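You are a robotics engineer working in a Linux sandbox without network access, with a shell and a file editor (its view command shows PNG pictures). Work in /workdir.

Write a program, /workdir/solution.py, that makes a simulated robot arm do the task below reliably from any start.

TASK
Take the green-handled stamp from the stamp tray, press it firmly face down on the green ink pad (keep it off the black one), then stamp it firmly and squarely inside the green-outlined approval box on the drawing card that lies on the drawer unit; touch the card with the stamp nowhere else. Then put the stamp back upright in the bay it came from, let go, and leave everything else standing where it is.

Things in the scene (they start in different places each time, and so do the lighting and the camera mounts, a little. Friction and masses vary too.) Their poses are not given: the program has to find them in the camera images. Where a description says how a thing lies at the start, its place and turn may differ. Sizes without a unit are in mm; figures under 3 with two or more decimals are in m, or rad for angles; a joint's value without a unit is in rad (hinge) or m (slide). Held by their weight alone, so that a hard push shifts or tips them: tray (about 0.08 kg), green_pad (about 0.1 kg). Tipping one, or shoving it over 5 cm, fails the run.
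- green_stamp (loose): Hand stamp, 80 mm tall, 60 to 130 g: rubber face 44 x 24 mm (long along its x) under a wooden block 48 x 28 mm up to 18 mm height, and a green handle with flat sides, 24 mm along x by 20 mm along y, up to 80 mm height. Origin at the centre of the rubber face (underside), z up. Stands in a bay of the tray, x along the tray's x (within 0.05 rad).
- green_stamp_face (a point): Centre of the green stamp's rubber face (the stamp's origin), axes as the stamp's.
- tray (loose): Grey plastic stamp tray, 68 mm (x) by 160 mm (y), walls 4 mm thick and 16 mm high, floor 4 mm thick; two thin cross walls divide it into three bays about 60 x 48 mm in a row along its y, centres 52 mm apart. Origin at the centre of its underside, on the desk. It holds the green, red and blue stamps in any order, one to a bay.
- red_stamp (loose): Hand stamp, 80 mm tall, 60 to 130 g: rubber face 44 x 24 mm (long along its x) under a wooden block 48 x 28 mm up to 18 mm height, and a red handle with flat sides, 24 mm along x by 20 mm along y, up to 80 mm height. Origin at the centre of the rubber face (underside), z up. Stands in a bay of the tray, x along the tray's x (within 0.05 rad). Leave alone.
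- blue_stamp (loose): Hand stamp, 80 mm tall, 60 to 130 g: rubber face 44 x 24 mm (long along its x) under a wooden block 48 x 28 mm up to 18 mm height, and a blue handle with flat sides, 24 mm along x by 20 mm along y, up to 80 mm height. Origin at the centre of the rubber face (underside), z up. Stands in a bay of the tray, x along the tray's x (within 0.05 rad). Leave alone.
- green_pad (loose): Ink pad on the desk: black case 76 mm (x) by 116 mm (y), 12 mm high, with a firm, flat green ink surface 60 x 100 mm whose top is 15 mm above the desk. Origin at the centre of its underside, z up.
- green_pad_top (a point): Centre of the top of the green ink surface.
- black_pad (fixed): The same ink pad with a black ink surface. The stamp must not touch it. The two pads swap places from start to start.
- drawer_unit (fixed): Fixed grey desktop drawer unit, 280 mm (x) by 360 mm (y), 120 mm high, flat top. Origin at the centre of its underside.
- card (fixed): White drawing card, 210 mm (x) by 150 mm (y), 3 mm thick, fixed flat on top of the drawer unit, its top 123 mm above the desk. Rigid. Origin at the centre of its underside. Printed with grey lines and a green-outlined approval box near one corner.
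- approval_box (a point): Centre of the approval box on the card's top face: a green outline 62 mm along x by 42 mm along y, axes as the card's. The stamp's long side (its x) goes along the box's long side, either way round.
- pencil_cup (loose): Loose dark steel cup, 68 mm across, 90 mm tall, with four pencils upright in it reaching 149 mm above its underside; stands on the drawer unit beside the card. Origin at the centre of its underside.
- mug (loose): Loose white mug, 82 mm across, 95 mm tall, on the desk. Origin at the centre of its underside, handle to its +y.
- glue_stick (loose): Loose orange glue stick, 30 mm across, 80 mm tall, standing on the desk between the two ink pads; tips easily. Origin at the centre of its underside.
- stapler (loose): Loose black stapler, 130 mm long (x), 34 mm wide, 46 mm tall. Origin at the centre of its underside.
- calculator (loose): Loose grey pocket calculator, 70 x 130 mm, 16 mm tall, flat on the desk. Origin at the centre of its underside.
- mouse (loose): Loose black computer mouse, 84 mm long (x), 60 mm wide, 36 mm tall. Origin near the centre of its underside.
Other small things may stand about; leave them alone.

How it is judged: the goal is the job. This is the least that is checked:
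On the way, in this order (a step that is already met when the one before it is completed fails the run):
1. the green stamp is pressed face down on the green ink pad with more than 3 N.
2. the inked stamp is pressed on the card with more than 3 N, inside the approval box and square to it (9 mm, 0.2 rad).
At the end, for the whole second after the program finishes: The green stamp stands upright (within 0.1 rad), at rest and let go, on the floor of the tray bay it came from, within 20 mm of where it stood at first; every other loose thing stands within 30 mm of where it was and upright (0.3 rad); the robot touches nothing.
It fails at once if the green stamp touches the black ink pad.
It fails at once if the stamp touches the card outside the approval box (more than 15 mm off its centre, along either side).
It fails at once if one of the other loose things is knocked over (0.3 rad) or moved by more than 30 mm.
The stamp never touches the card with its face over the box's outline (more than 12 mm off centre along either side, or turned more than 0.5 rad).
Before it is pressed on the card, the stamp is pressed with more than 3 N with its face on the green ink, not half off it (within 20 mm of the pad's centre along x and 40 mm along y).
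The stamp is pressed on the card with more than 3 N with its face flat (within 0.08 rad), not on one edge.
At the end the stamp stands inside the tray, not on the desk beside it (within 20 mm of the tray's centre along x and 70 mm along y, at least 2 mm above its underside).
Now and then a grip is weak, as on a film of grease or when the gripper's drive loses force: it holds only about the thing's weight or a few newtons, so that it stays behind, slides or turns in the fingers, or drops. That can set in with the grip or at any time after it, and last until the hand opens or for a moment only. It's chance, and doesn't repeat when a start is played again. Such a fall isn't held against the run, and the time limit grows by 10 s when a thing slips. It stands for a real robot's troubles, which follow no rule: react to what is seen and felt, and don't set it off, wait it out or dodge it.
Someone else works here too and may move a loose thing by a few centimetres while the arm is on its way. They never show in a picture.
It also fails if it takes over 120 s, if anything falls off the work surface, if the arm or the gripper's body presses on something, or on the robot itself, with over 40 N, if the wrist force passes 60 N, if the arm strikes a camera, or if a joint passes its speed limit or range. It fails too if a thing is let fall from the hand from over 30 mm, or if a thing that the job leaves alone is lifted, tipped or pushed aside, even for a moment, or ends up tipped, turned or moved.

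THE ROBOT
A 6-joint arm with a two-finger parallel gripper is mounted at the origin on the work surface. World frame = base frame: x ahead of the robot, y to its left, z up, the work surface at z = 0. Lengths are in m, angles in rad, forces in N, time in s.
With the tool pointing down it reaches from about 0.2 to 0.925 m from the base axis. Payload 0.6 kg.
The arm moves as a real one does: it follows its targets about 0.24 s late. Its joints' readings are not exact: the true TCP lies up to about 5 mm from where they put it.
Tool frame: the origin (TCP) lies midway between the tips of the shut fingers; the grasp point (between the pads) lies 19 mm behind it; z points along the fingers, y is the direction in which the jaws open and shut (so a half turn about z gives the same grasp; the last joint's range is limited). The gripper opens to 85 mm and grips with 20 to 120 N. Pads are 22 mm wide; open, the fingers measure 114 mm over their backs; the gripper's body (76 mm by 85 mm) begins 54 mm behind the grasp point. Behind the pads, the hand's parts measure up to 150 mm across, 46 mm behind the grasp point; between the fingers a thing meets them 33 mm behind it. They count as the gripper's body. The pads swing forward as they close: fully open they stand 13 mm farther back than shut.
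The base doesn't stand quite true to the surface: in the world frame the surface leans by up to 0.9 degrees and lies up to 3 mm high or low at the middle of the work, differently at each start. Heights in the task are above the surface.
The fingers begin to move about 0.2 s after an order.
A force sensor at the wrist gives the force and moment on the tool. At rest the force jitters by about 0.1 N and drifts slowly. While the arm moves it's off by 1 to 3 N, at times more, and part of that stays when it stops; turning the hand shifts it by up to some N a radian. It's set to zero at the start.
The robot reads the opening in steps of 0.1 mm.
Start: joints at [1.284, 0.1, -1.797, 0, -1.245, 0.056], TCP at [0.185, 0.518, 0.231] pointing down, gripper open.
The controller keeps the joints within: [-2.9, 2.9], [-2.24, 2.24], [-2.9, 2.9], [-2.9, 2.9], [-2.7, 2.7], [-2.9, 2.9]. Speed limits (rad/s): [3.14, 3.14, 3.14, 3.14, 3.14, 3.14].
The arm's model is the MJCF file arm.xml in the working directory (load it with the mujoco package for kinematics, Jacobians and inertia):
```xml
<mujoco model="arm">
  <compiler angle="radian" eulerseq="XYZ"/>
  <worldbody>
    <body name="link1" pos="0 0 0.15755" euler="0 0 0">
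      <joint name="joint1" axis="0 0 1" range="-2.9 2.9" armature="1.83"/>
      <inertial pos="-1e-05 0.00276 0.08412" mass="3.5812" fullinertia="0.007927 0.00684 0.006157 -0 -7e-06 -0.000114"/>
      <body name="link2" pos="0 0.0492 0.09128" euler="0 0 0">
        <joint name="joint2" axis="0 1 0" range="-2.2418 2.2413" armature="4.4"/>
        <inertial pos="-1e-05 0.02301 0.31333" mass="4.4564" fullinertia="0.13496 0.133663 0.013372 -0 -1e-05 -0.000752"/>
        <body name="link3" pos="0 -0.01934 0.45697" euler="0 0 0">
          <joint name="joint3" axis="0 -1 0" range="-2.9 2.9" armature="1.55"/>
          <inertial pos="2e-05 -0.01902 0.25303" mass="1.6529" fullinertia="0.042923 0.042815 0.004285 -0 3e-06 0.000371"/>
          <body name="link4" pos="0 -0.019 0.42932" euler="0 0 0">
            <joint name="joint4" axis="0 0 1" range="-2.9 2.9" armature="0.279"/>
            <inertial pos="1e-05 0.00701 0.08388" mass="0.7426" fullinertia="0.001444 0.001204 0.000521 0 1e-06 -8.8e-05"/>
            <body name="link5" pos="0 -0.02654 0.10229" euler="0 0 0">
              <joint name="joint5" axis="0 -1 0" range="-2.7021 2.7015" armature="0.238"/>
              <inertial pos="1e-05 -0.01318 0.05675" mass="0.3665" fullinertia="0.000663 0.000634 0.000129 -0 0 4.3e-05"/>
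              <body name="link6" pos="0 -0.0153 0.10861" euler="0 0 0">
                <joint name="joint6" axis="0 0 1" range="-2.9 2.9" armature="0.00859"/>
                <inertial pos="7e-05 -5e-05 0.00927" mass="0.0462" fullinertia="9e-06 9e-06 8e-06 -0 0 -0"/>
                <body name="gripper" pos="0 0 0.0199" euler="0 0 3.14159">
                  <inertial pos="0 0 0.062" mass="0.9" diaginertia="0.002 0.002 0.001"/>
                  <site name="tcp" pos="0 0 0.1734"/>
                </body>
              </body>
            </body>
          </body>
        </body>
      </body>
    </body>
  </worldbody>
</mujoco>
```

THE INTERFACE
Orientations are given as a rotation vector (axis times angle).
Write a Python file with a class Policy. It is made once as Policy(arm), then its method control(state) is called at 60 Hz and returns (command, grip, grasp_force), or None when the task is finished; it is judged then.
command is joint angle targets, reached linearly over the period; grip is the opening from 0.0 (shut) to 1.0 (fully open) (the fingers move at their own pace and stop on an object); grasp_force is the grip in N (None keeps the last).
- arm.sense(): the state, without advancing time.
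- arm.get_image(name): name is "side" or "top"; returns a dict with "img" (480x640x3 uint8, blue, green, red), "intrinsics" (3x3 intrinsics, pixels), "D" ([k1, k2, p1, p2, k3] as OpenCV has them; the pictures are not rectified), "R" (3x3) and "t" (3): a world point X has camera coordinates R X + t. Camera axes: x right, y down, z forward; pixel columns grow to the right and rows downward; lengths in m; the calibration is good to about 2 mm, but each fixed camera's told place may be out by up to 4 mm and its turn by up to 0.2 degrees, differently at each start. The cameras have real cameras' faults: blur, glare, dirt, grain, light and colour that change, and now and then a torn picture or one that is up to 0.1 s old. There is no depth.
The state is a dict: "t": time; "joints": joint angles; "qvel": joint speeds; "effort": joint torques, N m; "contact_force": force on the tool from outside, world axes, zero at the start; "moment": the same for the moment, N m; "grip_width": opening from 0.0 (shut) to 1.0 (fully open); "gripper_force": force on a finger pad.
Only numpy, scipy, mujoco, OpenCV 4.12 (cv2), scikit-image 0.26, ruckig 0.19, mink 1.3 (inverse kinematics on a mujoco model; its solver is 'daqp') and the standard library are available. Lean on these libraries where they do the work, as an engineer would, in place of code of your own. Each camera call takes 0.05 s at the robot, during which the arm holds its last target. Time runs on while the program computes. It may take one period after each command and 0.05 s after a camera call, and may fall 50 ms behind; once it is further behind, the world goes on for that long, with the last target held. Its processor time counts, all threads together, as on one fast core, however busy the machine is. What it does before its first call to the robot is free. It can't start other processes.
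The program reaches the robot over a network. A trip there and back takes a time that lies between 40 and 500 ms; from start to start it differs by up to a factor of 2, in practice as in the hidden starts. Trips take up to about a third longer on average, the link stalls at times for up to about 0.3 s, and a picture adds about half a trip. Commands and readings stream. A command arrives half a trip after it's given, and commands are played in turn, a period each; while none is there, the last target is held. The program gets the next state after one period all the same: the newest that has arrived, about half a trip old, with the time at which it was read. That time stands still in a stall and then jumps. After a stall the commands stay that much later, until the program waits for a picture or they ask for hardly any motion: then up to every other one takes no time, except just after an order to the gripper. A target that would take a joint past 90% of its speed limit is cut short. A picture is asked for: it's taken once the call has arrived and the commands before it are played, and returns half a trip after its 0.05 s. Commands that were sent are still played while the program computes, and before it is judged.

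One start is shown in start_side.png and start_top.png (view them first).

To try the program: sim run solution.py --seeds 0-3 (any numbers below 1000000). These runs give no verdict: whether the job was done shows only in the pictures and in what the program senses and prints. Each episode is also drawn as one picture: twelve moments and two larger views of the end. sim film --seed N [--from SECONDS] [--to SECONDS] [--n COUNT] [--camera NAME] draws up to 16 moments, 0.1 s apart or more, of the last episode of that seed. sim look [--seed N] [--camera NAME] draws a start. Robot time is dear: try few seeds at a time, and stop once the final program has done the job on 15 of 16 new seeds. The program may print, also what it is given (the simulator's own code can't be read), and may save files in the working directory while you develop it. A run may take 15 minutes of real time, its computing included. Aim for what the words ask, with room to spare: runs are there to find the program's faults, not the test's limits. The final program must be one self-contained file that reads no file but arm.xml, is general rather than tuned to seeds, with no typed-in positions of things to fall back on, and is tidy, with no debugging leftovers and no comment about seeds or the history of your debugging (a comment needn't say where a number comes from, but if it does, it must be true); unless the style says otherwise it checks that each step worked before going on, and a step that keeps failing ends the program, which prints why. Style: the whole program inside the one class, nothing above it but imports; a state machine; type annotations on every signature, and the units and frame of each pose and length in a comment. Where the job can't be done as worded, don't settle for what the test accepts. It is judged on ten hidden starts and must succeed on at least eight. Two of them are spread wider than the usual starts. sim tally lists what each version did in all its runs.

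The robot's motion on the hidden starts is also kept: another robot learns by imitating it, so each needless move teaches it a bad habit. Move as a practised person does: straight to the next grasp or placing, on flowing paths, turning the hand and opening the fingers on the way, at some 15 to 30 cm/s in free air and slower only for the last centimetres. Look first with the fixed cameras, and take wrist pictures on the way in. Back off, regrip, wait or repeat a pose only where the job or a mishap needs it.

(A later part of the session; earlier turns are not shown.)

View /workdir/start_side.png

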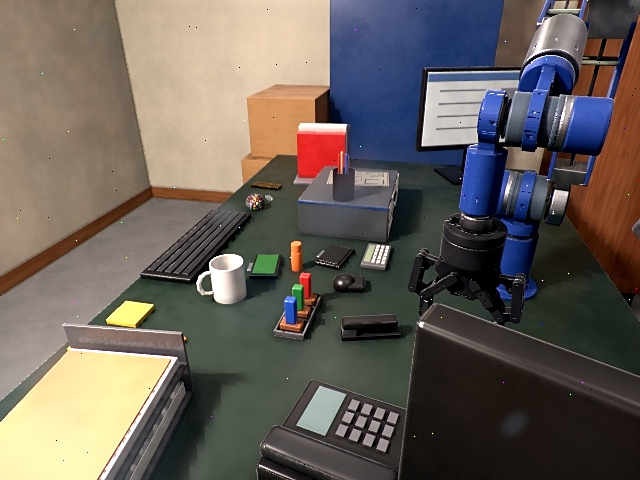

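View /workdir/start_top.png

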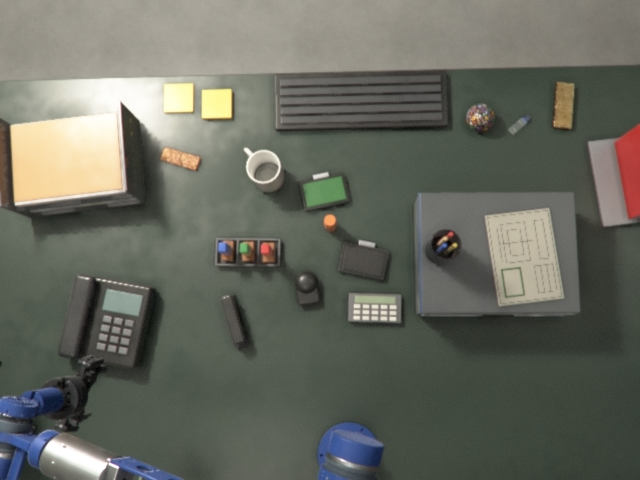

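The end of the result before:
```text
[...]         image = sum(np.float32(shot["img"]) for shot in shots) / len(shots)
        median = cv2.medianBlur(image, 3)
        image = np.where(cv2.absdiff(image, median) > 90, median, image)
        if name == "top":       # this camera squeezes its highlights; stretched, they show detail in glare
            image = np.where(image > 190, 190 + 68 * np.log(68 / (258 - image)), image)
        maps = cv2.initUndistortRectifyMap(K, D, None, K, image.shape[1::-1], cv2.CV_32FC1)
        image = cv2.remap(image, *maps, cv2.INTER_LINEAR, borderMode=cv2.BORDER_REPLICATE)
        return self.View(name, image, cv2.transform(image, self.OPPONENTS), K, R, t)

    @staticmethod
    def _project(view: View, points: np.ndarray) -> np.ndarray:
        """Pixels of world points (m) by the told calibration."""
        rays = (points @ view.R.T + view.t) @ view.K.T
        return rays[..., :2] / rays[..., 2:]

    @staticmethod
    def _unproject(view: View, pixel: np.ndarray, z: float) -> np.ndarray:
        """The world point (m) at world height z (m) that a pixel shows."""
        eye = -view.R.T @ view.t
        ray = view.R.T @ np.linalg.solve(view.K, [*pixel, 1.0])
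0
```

```bash
cd /workdir && ls && cat p_head.py p_mot.py
```

```bash
cd /workdir && cat p_est.py p_vis.py; cat fn.sh inj.py acc.py wrap.py
```

```text
a.png
acc.py
arm.xml
b.png
cap.py
dacc.py
data
dev.py
dinj.py
ed.py
exp.py
fn.sh
inj.py
looks
mk.sh
o.txt
ov.py
p_est.py
p_head.py
p_mot.py
p_vis.py
pics
pl.py
solution.py
start_side.png
start_top.png
t1.py
t10.py
t11.py
t12.py
t2.py
t3.py
t4.py
t5.py
t6.py
t7.py
t8.py
t9.py
wrap.py
z.py
from collections import Counter
from collections.abc import Callable, Generator, Sequence
from itertools import product
from typing import Any, NamedTuple

import cv2
import mink
import mujoco
import numpy as np
import ruckig
from scipy.spatial.transform import Rotation
from skimage.feature import peak_local_max


class Policy:
    """Inks the green stamp, stamps the approval box and puts the stamp back.

    A state machine runs survey, pick, ink, stamp, put_back and check, and goes
    through recover (and stand_up) when the stamp gets away. A Kalman filter
    joins pictures and touches into one estimate of where things are and of the
    errors of the cameras, the joint readings and the desk's level.

    Units are m, rad, N and s. Points are in the world (base) frame unless a
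    comment says otherwise. A hand pose is (x, y, z, heading, tilt): the TCP as
    the joint readings put it, the direction of the jaws about world z, and the
    turn about the jaws' axis away from pointing down.
    """

    class View(NamedTuple):
        """An undistorted picture and its told calibration."""
        name: str
        image: np.ndarray   # blue, green, red
        chroma: np.ndarray  # two opponent-colour channels
        K: np.ndarray       # intrinsics, px
        R: np.ndarray       # world to camera
        t: np.ndarray       # m, camera frame

    class Block(NamedTuple):
        """One cuboid of a thing's model."""
        centre: np.ndarray          # m, world
        axes: np.ndarray            # own frame to world
        half: np.ndarray            # half sizes, m, own frame
        colour: tuple[int, ...]     # blue, green, red

    class Match(NamedTuple):
        """Where a model fits a picture best."""
        shift: np.ndarray   # px, from where the told calibration draws the model
        score: float        # correlation of the colours, at most 1
        fit: float          # share of the picture's variance that is explained

    class Stray(NamedTuple):
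        """How the green stamp rests after a mishap."""
        middle: np.ndarray  # m, world, the middle of its handle
        yaw: float          # rad, about world z, of the axis that it has tipped about
        lean: float         # rad, about that axis, from upright
        spin: float         # rad, about its own z, from having its x along that axis
        level: float        # m above the desk, of what it rests on

    class Failure(Exception):
        """A step that cannot be done; ends the program."""

    class Lost(Exception):
        """The stamp is no longer between the fingers."""

    Steps = Generator[None, None, Any]      # yields once a control period

    # Models: (centre, size, colour) of each cuboid; m, in the thing's own frame.
    WOOD = ((0, 0, 0.0105), (0.048, 0.028, 0.015), (55, 100, 160))
    HANDLE = ((0, 0, 0.049), (0.024, 0.020, 0.062))
    GREY = (130, 130, 130)
    MODELS = {
        "green": (WOOD, (*HANDLE, (65, 155, 60))),
        "red": (WOOD, (*HANDLE, (55, 50, 190))),
        "blue": (WOOD, (*HANDLE, (190, 95, 55))),
        "tray": (((0, 0, -0.002), (0.060, 0.152, 0.004), GREY),
                 ((-0.032, 0, 0.004), (0.004, 0.160, 0.016), GREY),
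                 ((0.032, 0, 0.004), (0.004, 0.160, 0.016), GREY),
                 ((0, -0.078, 0.004), (0.060, 0.004, 0.016), GREY),
                 ((0, -0.026, 0.004), (0.060, 0.004, 0.016), GREY),
                 ((0, 0.026, 0.004), (0.060, 0.004, 0.016), GREY),
                 ((0, 0.078, 0.004), (0.060, 0.004, 0.016), GREY)),
        "pad": (((0, 0, -0.009), (0.076, 0.116, 0.012), (40, 40, 40)),
                ((0, 0, -0.0015), (0.060, 0.100, 0.003), (65, 155, 60))),
        "box": (((0, 0, -0.0002), (0.062, 0.042, 0.0002), (90, 150, 90)),
                ((0, 0, -0.0001), (0.056, 0.036, 0.0002), (200, 200, 200))),
    }
    # The fingers either side of the held stamp's handle, in the stamp's frame.
    FINGERS = (((-0.020, 0, 0.072), (0.016, 0.022, 0.058), (20, 20, 20)),
               ((0.020, 0, 0.072), (0.016, 0.022, 0.058), (20, 20, 20)))
    # Height of each model's origin above the desk at the start, m.
    LEVELS = {"green": 0.004, "red": 0.004, "blue": 0.004, "tray": 0.004, "pad": 0.015, "box": 0.123}
    # Half sizes (m, own x and y) of the things that a stray stamp may rest on.
    FOOTPRINTS = {"tray": (0.034, 0.080), "pad": (0.038, 0.058), "box": (0.040, 0.030)}
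    MIDDLE = 0.05           # m, from a stamp's face up to the middle of its handle
    # Height (m) of that point for each (lean, spin) (rad) at which a stamp can rest.
    ATTITUDES = {(0.0, 0.0): MIDDLE, (1.635, 0.0): 0.012, (1.762, np.pi / 2): 0.018}
    STAMPS = ("green", "red", "blue")
    STOPS = ("pad", "box", "tray")      # where the held stamp is taken
    BAY_PITCH = 0.052       # m, along the tray's y
    DRAWER_TOP = 0.120      # m above the desk
    CUP_RIM = 0.210         # m above the desk
    CUP_RANGE = (0.09, 0.28)    # m, how near the box and how far from it the cup is looked for
    CUP_BERTH = 0.115       # m, from the cup's axis to the passing hand's
    BASE_BERTH = 0.25       # m, from the base's axis to the passing hand's
    SEARCH_SPAN = 1.3       # m, side of the square that is searched
    SEARCH_MIDDLE = 0.5     # m, world x of its middle
    OPPONENTS = np.array([[0, -0.707, 0.707], [-0.816, 0.408, 0.408]], np.float32)

    PERIOD = 1 / 60         # s
    SPEED = 0.28            # m/s in free air
    CREEP = 0.010           # m/s when feeling for a surface
    LOW_TRAVEL = 0.115      # m above the desk: the stamp's face clears the things on it
    HIGH_TRAVEL = 0.185     # m above the desk: it clears the drawer unit
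    OVER_CUP = 0.300        # m above the desk: it clears the pencils
    HANG = 0.042            # m, from the TCP down to the held stamp's face
    HOVER = 0.075           # m, from gripping height up to where the fingers clear the handle
    CLEAR = 0.240           # m, world height of a TCP that clears a stamp standing on the card
    STROKE = 0.085          # m between the fully open fingers
    OPEN = 0.054            # m between the fingers round the handle
    NARROW = 0.044          # m between them round the handle of a fallen stamp
    GRIP = 45.0             # N
    FIRM = 8.0              # N, least force of a firm press
    LIGHT = 3.5             # N, force that tells that the stamp is down
    TRIES = 4               # times that one state may be entered
    SHORTFALL = 0.003       # m, by which the hand usually stands nearer the base than its readings say
    PICTURE_AGE = 0.3       # s, times the joints' speeds: how far a picture is behind the settling arm
    TOOL = np.array([[0.0, 1, 0], [1, 0, 0], [0, 0, -1]])   # tool axes in the hand's axes

    # What the Kalman filter estimates, with each entry's standard deviation at first.
    UNKNOWNS = {
        "top": [0.0017] * 3 + [0.002] * 3,      # camera's turn (rad) and shift (m), camera frame
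        "side": [0.0017] * 3 + [0.002] * 3,
        "joints": [0.002] * 6,                  # true less read angles, rad
        "reach": [0.001],                       # true less usual shortfall of the reach, m
        "desk": [0.002, 0.008, 0.008],          # height at the work's middle (m), slopes along x, y
        "held": [0.0] * 3,                      # held stamp's face from the TCP, m, hand's axes
        **dict.fromkeys(LEVELS, [0.0] * 2),     # each thing's x and y, m
    }

    def __init__(self, arm: Any) -> None:
        cv2.setNumThreads(1)
        self.arm = arm
        self.model = mujoco.MjModel.from_xml_path("arm.xml")
        self.data = mujoco.MjData(self.model)
        self.posture = mink.Configuration(self.model)
        self.task = mink.FrameTask("tcp", "site", position_cost=1.0, orientation_cost=0.3)
        self.limits = [mink.ConfigurationLimit(self.model)]

        ends = np.cumsum([len(sigmas) for sigmas in self.UNKNOWNS.values()])
        self.at = {name: slice(end - len(sigmas), end)
                   for (name, sigmas), end in zip(self.UNKNOWNS.items(), ends)}
        self.mean = np.zeros(ends[-1])
        self.cov = np.zeros((ends[-1], ends[-1]))
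        self.levels = dict(self.LEVELS)     # m above the desk
        self.yaws: dict[str, float] = {}    # rad, of each thing's x axis about world z
        self.middle = np.zeros(2)           # m, world x and y of the middle of the work
        self.cups = np.zeros((0, 2))        # m, world x and y of what may be the pencil cup
        self.bay = 0.0                      # m, the green stamp's bay along the tray's y
        self.pad_shows = False              # whether the side camera can make out the pad
        self.shots: list[dict[str, Any]] = []       # the survey's top pictures
        self.overview: Policy.View | None = None    # the top picture from the start pose
        self.stray: Policy.Stray | None = None

        self.state: dict[str, Any] = {}
        self.pose = np.zeros(5)             # the commanded hand pose
        self.start = np.zeros(3)            # m, the TCP at the start
        self.opening = self.STROKE          # m, commanded
        self.holding = False
        self.hang = self.HANG               # m, as estimated when the fingers closed
        self.last_held = np.zeros(3)        # m, where the stamp was last known to be
        self.unloaded = 0.0                 # N, the vertical force reading with nothing touched
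        self.slack = 0                      # periods for which the fingers have felt nothing
        self.job = "ink"                    # the state that follows pick
        self.machine = self._run()

    def control(self, state: dict[str, Any]) -> tuple[np.ndarray, float, float] | None:
        """Joint targets (rad), opening (0 to 1) and grip force (N), or None at the end."""
        self.state = state
        try:
            next(self.machine)
        except StopIteration:
            return None
        return self.posture.q.copy(), self.opening / self.STROKE, self.GRIP

    # -------------------------------------------------------------------- states

    def _run(self) -> Steps:
        """The state machine: each state returns the name of the next."""
        states = {"survey": self._survey, "pick": self._pick, "ink": self._ink, "stamp": self._stamp,
                  "put_back": self._put_back, "check": self._check, "recover": self._recover,
                  "stand_up": self._stand_up}
        self.posture.update(np.asarray(self.state["joints"]))
        self.start, axes = self._hand(self.posture.q)
        self.pose = np.array([*self.start, np.arctan2(axes[1, 0], axes[0, 0]), 0.0])
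        name, visits = "survey", Counter()
        while name != "done":
            visits[name] += 1
            try:
                if visits[name] > self.TRIES:
                    raise self.Failure(f"it has been tried {self.TRIES} times")
                name = yield from states[name]()
            except self.Lost:
                print(f"{name}: the stamp is not in the hand")
                name = "recover"
            except self.Failure as reason:
                print(f"Stopped in {name}: {reason}")
                return
        print("Done: inked, stamped and put back.")

    def _survey(self) -> Steps:
        """Finds everything from the start pose.

        Two sets of top pictures have to agree; each try adds a picture to both,
        which evens out grain and flicker.
        """
        yield
        self.shots.append(self.arm.get_image("top"))
        side = self._look("side")
        self.shots.append(self.arm.get_image("top"))
        top, again = self._view("top", self.shots[::2]), self._view("top", self.shots[1::2])
        found = (self._search_stamps(top) | self._search_pad(top)
                 | self._search_box(top, 0.72 if len(self.shots) < 6 else 0.62))
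        if missing := [name for name in self.LEVELS if name not in found]:
            print(f"survey: not found: {', '.join(missing)}")
            return "survey"
        self.mean[:] = 0
        self.cov = np.diag(np.concatenate(list(self.UNKNOWNS.values())) ** 2)
        self.middle = np.mean([found[name][:2] for name in ("tray", "pad", "box")], 0)
        for name, (x, y, yaw) in found.items():
            self._reset(name, (x, y), 0.02)
            self.yaws[name] = yaw
        if unclear := [name for view in (top, again) for name in self.LEVELS
                       if not self._measure(view, name, turn=view is top)]:
            print(f"survey: not seen clearly: {', '.join(unclear)}")
            return "survey"
        self.yaws |= dict.fromkeys(self.STAMPS, self.yaws["tray"])
        for name in (*self.STAMPS, "tray", "pad"):
            self._measure(side, name)
        self.pad_shows = self._shows(side, "pad")
        self.cups, self.overview = self._search_cup(top, found["box"][:2]), top
        offset = self._place(self.mean, "green") - self._place(self.mean, "tray")
        self.bay = self.BAY_PITCH * round(offset @ self._turn(self.yaws["tray"])[:, 1] / self.BAY_PITCH)
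        self._empty_hand()
        self.opening = self.OPEN
        yield from self._follow(self._leg(self._over("green", self.HOVER, self.STOPS) - self.pose))
        return "pick"

    def _pick(self) -> Steps:
        """From above the upright stamp: sees whether it has been moved, then grips its handle."""
        self.last_held = self._place(self.mean, "green")
        carried = ("green", "tray", "red", "blue") if self._in_bay() else ("green",)
        seen = [name for name in carried if name in self.STAMPS]
        if not (yield from self._make_sure(self._look("side"), seen, carried)):
            return "recover"
        goal = self._over("green")
        if self._in_bay():
            # The fingers centre the stamp; in the middle of its bay it is farthest from the walls.
            along = self._turn(self.yaws["tray"])[:, 0]
            goal[:3] += along * (along @ (self._home() - self.last_held))
        yield from self._follow(self._descent(goal))
        yield from self._grip()
        return self.job

    def _ink(self) -> Steps:
        """Presses the stamp on the green pad, having looked whether the pad is still there."""
        level = (self.LOW_TRAVEL if self._in_bay() else self.HIGH_TRAVEL) - self.levels["pad"]
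        seen = False
        if self.pad_shows:
            yield from self._follow(self._route(self._over("pad", level)))
            side = yield from self._look_at_hand()
            seen = self._track(side, ["pad"], ["pad"], 0.65) is not None
        if not seen:
            # The arm hides the pad from the top camera unless it stops short of it.
            yield from self._follow(self._route(self._over("pad", level) + [-0.02, 0.115, 0, 0, 0]))
< truncated lines 315-410 >
...3:])[:, 2]), 0, 0]), 0.15)
        goal = self._over("green", self.HOVER, self.STOPS)
        yield from self._follow(self._join(away, self._leg(goal - self.pose - away.sum(0), 0.15), 0.005))
        return "pick"

    # ------------------------------------------------------------------ handling

    def _width(self) -> float:
        """The opening (m) as read."""
        return self.state["grip_width"] * self.STROKE

    def _until(self, condition: Callable[[], bool], seconds: float) -> Steps:
        """Holds the targets until a condition is met or a time (s) is up; returns whether it was met."""
        for _ in range(round(seconds / self.PERIOD)):
            yield
            if condition():
                return True
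        return False

    def _close(self) -> Steps:
        """Closes the fingers on the handle, and again if they come to rest with little force."""
        yield from self._wait(0.1)
        for _ in range(self.TRIES):
            opening, self.opening = self.opening, 0.0
            firm = yield from self._until(lambda: self.state["gripper_force"] > 0.6 * self.GRIP, 1.5)
            if not 0.017 < self._width() < 0.028:
                raise self.Lost
            if firm:
                self.holding, self.slack = True, 0
                return
            print("the grip is weak")
            yield from self._open(opening)
        raise self.Failure("the grip stays weak")

    def _open(self, opening: float) -> Steps:
        """Takes the load off the stamp and opens the fingers (m)."""
        self._empty_hand()
        self.opening = opening
        yield from self._follow(self._rise(self._hand(self.state["joints"])[0][2] - self.pose[2]))
        if not (yield from self._until(lambda: self._width() > 0.030, 2.0)):
            raise self.Failure("the fingers do not open")

    def _grip(self) -> Steps:
        """Grips the standing stamp and notes how it sits in the fingers."""
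        yield from self._close()
        joints = self.state["joints"]
        across = self._hand(joints)[1][:, 1:]
        self._reset("held", (0, 0, -self.HANG), (0.0004, 0.02, 0.02))
        self._update(lambda x: (self._held(x, joints) - self._place(x, "green")) @ across, (0.0007, 0.0005))
        self.hang = -self.mean[self.at["held"]][2]

    def _note_down(self, name: str) -> None:
        """Notes where the held stamp stands on a thing."""
        joints = self.state["joints"]
        self._stands_at(self._held(self.mean, joints), self.pose[3], self.levels[name])
        self._update(lambda x: (self._held(x, joints) - self._place(x, "green"))[:2], (0.0007, 0.0007))

    def _set_down(self) -> Steps:
        """Feels for the desk just below the stamp and lets go."""
        yield from self._wait(0.5)
        self.unloaded = self.state["contact_force"][2]
        yield from self._feel(self.LIGHT, 0.0025)
        yield from self._open(self.NARROW)

    def _empty_hand(self) -> None:
        """From now on the hand is aimed as if it held a stamp perfectly."""
        self.holding = False
        self._reset("held", (0, 0, -self.HANG), 0.0)

    def _approach(self, name: str) -> Steps:
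        """Brings the stamp's face as near a thing as the estimate's spread allows."""
        self.unloaded = self.state["contact_force"][2]
        _, H = self._linearise(lambda x: self._gap(x, name))
        margin = 0.001 + 2 * np.sqrt(H @ self.cov @ H.T).item()
        yield from self._follow(self._descent(self._over(name, margin)))

    def _feel(self, force: float, lead: float) -> Steps:
        """Creeps down until the stamp is pushed back with a force (N).

        The target hardly runs more than lead (m) below the last height read,
        which bounds the force however late the readings come.
        """
        first, pressed = self.pose[2], 0
        while pressed < 6:
            self._watch_grip()
            if first - self.pose[2] > 0.036:    # farther than the stamp can slide up into the hand
                raise self.Lost
            if self.state["contact_force"][2] - self.unloaded > force:
                pressed += 1
            else:
                pressed = 0
                floor = min(self._hand(self.state["joints"])[0][2], first) - lead
                step = np.clip(self.pose[2] - floor, 0.08 * self.CREEP * self.PERIOD, self.CREEP * self.PERIOD)
                self._command(self.pose - [0, 0, step, 0, 0])
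            yield

    def _press(self, name: str) -> Steps:
        """Presses the stamp firmly on a thing; if it has slid, grips it anew there and presses again."""
        yield from self._approach(name)
        for _ in range(self.TRIES):
            yield from self._feel(self.FIRM, 0.004)
            if not self._update(lambda x: self._gap(x, name), (0.0007,)):
                self._loosen("held", (0, 0.002, 0.02))
                self._update(lambda x: self._gap(x, name), (0.0007,))
            self._note_down(name)
            slide = self.mean[self.at["held"]][2] + self.hang
            if abs(slide) < 0.005:
                return
            print(f"{name}: the stamp has slid {1000 * slide:.0f} mm in the fingers")
            yield from self._open(self.OPEN)
            yield from self._follow(self._descent(self._over("green")))
            yield from self._grip()
        raise self.Failure("the stamp keeps sliding in the fingers")

    def _watch_grip(self) -> None:
        """Raises Lost if there is nothing between the fingers any more."""
        if self.holding:
            self.slack = self.slack + 1 if self.state["gripper_force"] < 0.1 else 0
            if self._width() < 0.015 or self.slack > 20:
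                raise self.Lost
            self.last_held = self._held(self.mean, self.state["joints"])

    def _look(self, name: str) -> View:
        """Takes a picture and reads the robot's state anew."""
        shot = self.arm.get_image(name)
        self.state = self.arm.sense()
        return self._view(name, [shot])

    def _look_at_hand(self) -> Steps:
        """Lets the arm settle, measures the held stamp and returns the side picture."""
        yield from self._wait(0.3)
        side = self._look("side")
        self._watch_grip()
        self._measure_held(side)
        return side

    def _confirm(self, view: View, seen: Sequence[str], carried: Sequence[str]) -> bool:
        """Whether the seen things can be placed; a top picture is added only if this one leaves doubt."""
        moved = self._track(view, seen, carried, 0.6)
        vague = np.diag(self.cov)[self.at[seen[0]]].max() > 0.004 ** 2
        if moved is False and not vague:
            return True
        views = [view] if view.name == "top" else [view, self._look("top")]
        if moved is None and view.name != "top":
            moved = self._track(views[1], seen, carried, 0.6)
        if moved is None:
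            return False
        for each, name in product(views, carried):
            self._measure(each, name)
        return True

    def _make_sure(self, view: View, seen: Sequence[str], carried: Sequence[str]) -> Steps:
        """Like _confirm, but takes the arm out of the top camera's way and back if nothing else helps."""
        if self._confirm(view, seen, carried):
            return True
        back = self.pose
        yield from self._withdraw()
        found = self._confirm(self._look("top"), seen, carried)
        yield from self._follow(self._route(back, self.CLEAR))
        return found

    def _withdraw(self) -> Steps:
        """Swings back to where it started, from where the arm hides nothing."""
        swing = np.arctan2(self.start[1], self.start[0]) - np.arctan2(self.pose[1], self.pose[0])
        yield from self._follow(self._route(np.array([*self.start, self.pose[3] + swing, 0]), self.CLEAR))
        yield from self._wait(0.3)

    # -------------------------------------------------------------------- motion

    def _command(self, pose: np.ndarray) -> None:
        """Sets the joint targets for a hand pose."""
        self.pose = pose
        rotation = mink.SO3.from_matrix(self._turn(*pose[3:]) @ self.TOOL)
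        self.task.set_target(mink.SE3.from_rotation_and_translation(rotation, pose[:3]))
        for _ in range(2):
            step = mink.solve_ik(self.posture, [self.task], 1.0, "daqp", 1e-8, limits=self.limits)
            self.posture.integrate_inplace(step, 1.0)

    def _follow(self, steps: np.ndarray) -> Steps:
        """Plays pose steps, one a period; brakes if the stamp is lost or the hand runs into something."""
        for index, step in enumerate(steps):
            try:
                self._watch_grip()
                if np.hypot(*self.state["contact_force"][:2]) > 25:
                    raise self.Failure("the hand has run into something")
            except (self.Lost, self.Failure):
                for late, share in zip(steps[index:], np.linspace(1, 0, 15)):
                    self._command(self.pose + share * late)
                    yield
                raise
            self._command(self.pose + step)
            yield

    def _wait(self, seconds: float) -> Steps:
        """Holds the targets for a time (s)."""
        for _ in range(round(seconds / self.PERIOD)):
            yield

    def _reachable(self, point: np.ndarray) -> bool:
        """Whether a world point (m) lies ahead of the base, where the hand can point down at it."""
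        return bool(point[0] > 0.1 and 0.22 < np.hypot(*point[:2]) < 0.9)

    def _turnable(self, point: np.ndarray, heading: float) -> bool:
        """Whether the last joint can give the hand a heading (rad) over a world point (m)."""
        swing = np.arctan2(point[1], point[0]) - np.arctan2(self.pose[1], self.pose[0])
        return bool(abs(self.posture.q[5] + swing - (heading - self.pose[3])) < 2.82)

    def _heading(self, point: np.ndarray, yaw: float, later: Sequence[str] = ()) -> float:
        """The nearest heading (rad) along a yaw (rad) that can be had over a world point (m).

        If it can, it also spares the hand a half turn on its way to the later things.
        """
        def cost(heading: float) -> float:
            flips = sum(not self._turnable(self._place(self.mean, name),
                                           self.yaws[name] + np.pi * round((heading - self.yaws[name]) / np.pi))
                        for name in later)
            return abs(heading - self.pose[3]) + 10 * flips + 100 * (not self._turnable(point, heading))

        return min(yaw + np.pi * np.arange(-3, 4), key=cost)

    def _aim(self, point: np.ndarray, heading: float) -> np.ndarray:
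        """The hand pose, pointing down, that puts the true TCP at a world point (m) with a heading (rad)."""
        error = self._true_hand(self.mean, self.posture.q)[0] - self._hand(self.posture.q)[0]
        return np.array([*(point - error), heading, 0.0])

    def _over(self, name: str, up: float = 0.0, later: Sequence[str] = ()) -> np.ndarray:
        """The hand pose that puts the stamp's face up (m) above a thing's origin, or the tray's bay."""
        goal = self._home() + [0, 0, up] if name == "tray" else self._place(self.mean, name, up)
        heading = self._heading(goal, self.yaws[name], later)
        return self._aim(goal - self._turn(heading) @ self.mean[self.at["held"]], heading)

    def _leg(self, change: np.ndarray, speed: float = SPEED, bow: Sequence[float] = (0, 0)) -> np.ndarray:
        """Pose steps of a smooth move at a speed (m/s); its middle lies bow (x, y in m) off the straight."""
        length = max(np.linalg.norm(change[:3]), 0.2 * np.abs(change[3:]).max(), 1e-5)
        length = np.hypot(length, 2.3 * np.hypot(*bow))
        wish, profile = ruckig.InputParameter(1), ruckig.Trajectory(1)
        wish.current_position, wish.target_position = [0.0], [length]
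        wish.max_velocity, wish.max_acceleration, wish.max_jerk = [speed], [0.9], [7.0]
        ruckig.Ruckig(1).calculate(wish, profile)
        times = np.linspace(0, profile.duration, int(profile.duration / self.PERIOD) + 2)
        share = np.array([profile.at_time(t)[0] for t in times]) / length
        return np.diff(share * change + 4 * share * (1 - share) * [*bow, 0, 0, 0], axis=0)

    @staticmethod
    def _join(first: np.ndarray, second: np.ndarray, radius: float) -> np.ndarray:
        """Runs two moves together, rounding the corner between them over radius (m)."""
        overlap = min(np.searchsorted(np.cumsum(np.linalg.norm(steps[:, :3], axis=1)), radius)
                      for steps in (first[::-1], second))
        joined = np.vstack([first, np.zeros((len(second) - overlap, 5))])
        joined[len(first) - overlap:] += second
        return joined

    def _rise(self, height: float, speed: float = SPEED) -> np.ndarray:
        """Pose steps straight up by height (m) at a speed (m/s)."""
        return self._leg(np.array([0, 0, height, 0, 0.0]), speed)

    def _descent(self, goal: np.ndarray) -> np.ndarray:
        """Pose steps that line the hand up with a pose and lower it there."""
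        change = goal - self.pose
        return self._join(self._leg(change * [1, 1, 0, 1, 1]), self._rise(change[2], 0.2), 0.012)

    def _route(self, goal: np.ndarray, level: float = 0.0) -> np.ndarray:
        """Pose steps up to a TCP height (m) at least, across, round or over the cup, and down to a pose."""
        level = max(level, goal[2], self.pose[2])
        bow = self._bow(self.pose[:2], goal[:2], self.cups, self.CUP_BERTH, 0.17)
        if bow is None:
            level = max(level, self.OVER_CUP + self.HANG)
            bow = self._bow(self.pose[:2], goal[:2], np.zeros((1, 2)), self.BASE_BERTH, 0.5)
        if bow is None:
            raise self.Failure("there is no way round the base")
        across = self._leg((goal - self.pose) * [1, 1, 0, 1, 1], bow=bow)
        steps = self._join(self._rise(level - self.pose[2]), across, 0.025)
        return self._join(steps, self._rise(goal[2] - level), 0.025)

    def _bow(self, start: np.ndarray, goal: np.ndarray, things: np.ndarray, berth: float,
             most: float) -> np.ndarray | None:
        """The least bulge, up to most (m), that keeps a path a berth (m) from things and clear of the base.

        The ends, the things and the bulge are world x and y (m).
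        """
        line = goal - start
        across = np.array([-line[1], line[0]]) / (np.hypot(*line) + 1e-9)
        things = np.vstack([things, [0, 0]])
        ends = np.linalg.norm(np.array([start, goal])[:, None] - things, axis=2).min(0)
        berths = np.minimum([berth] * (len(things) - 1) + [self.BASE_BERTH], ends - 0.01)
        share = np.linspace(0, 1, 40)[:, None]
        for bulge in sorted(np.linspace(-most, most, 69), key=abs):
            path = start + share * line + 4 * share * (1 - share) * bulge * across
            if (np.linalg.norm(path[:, None] - things, axis=2) >= berths).all():
                return bulge * across
        return None
```

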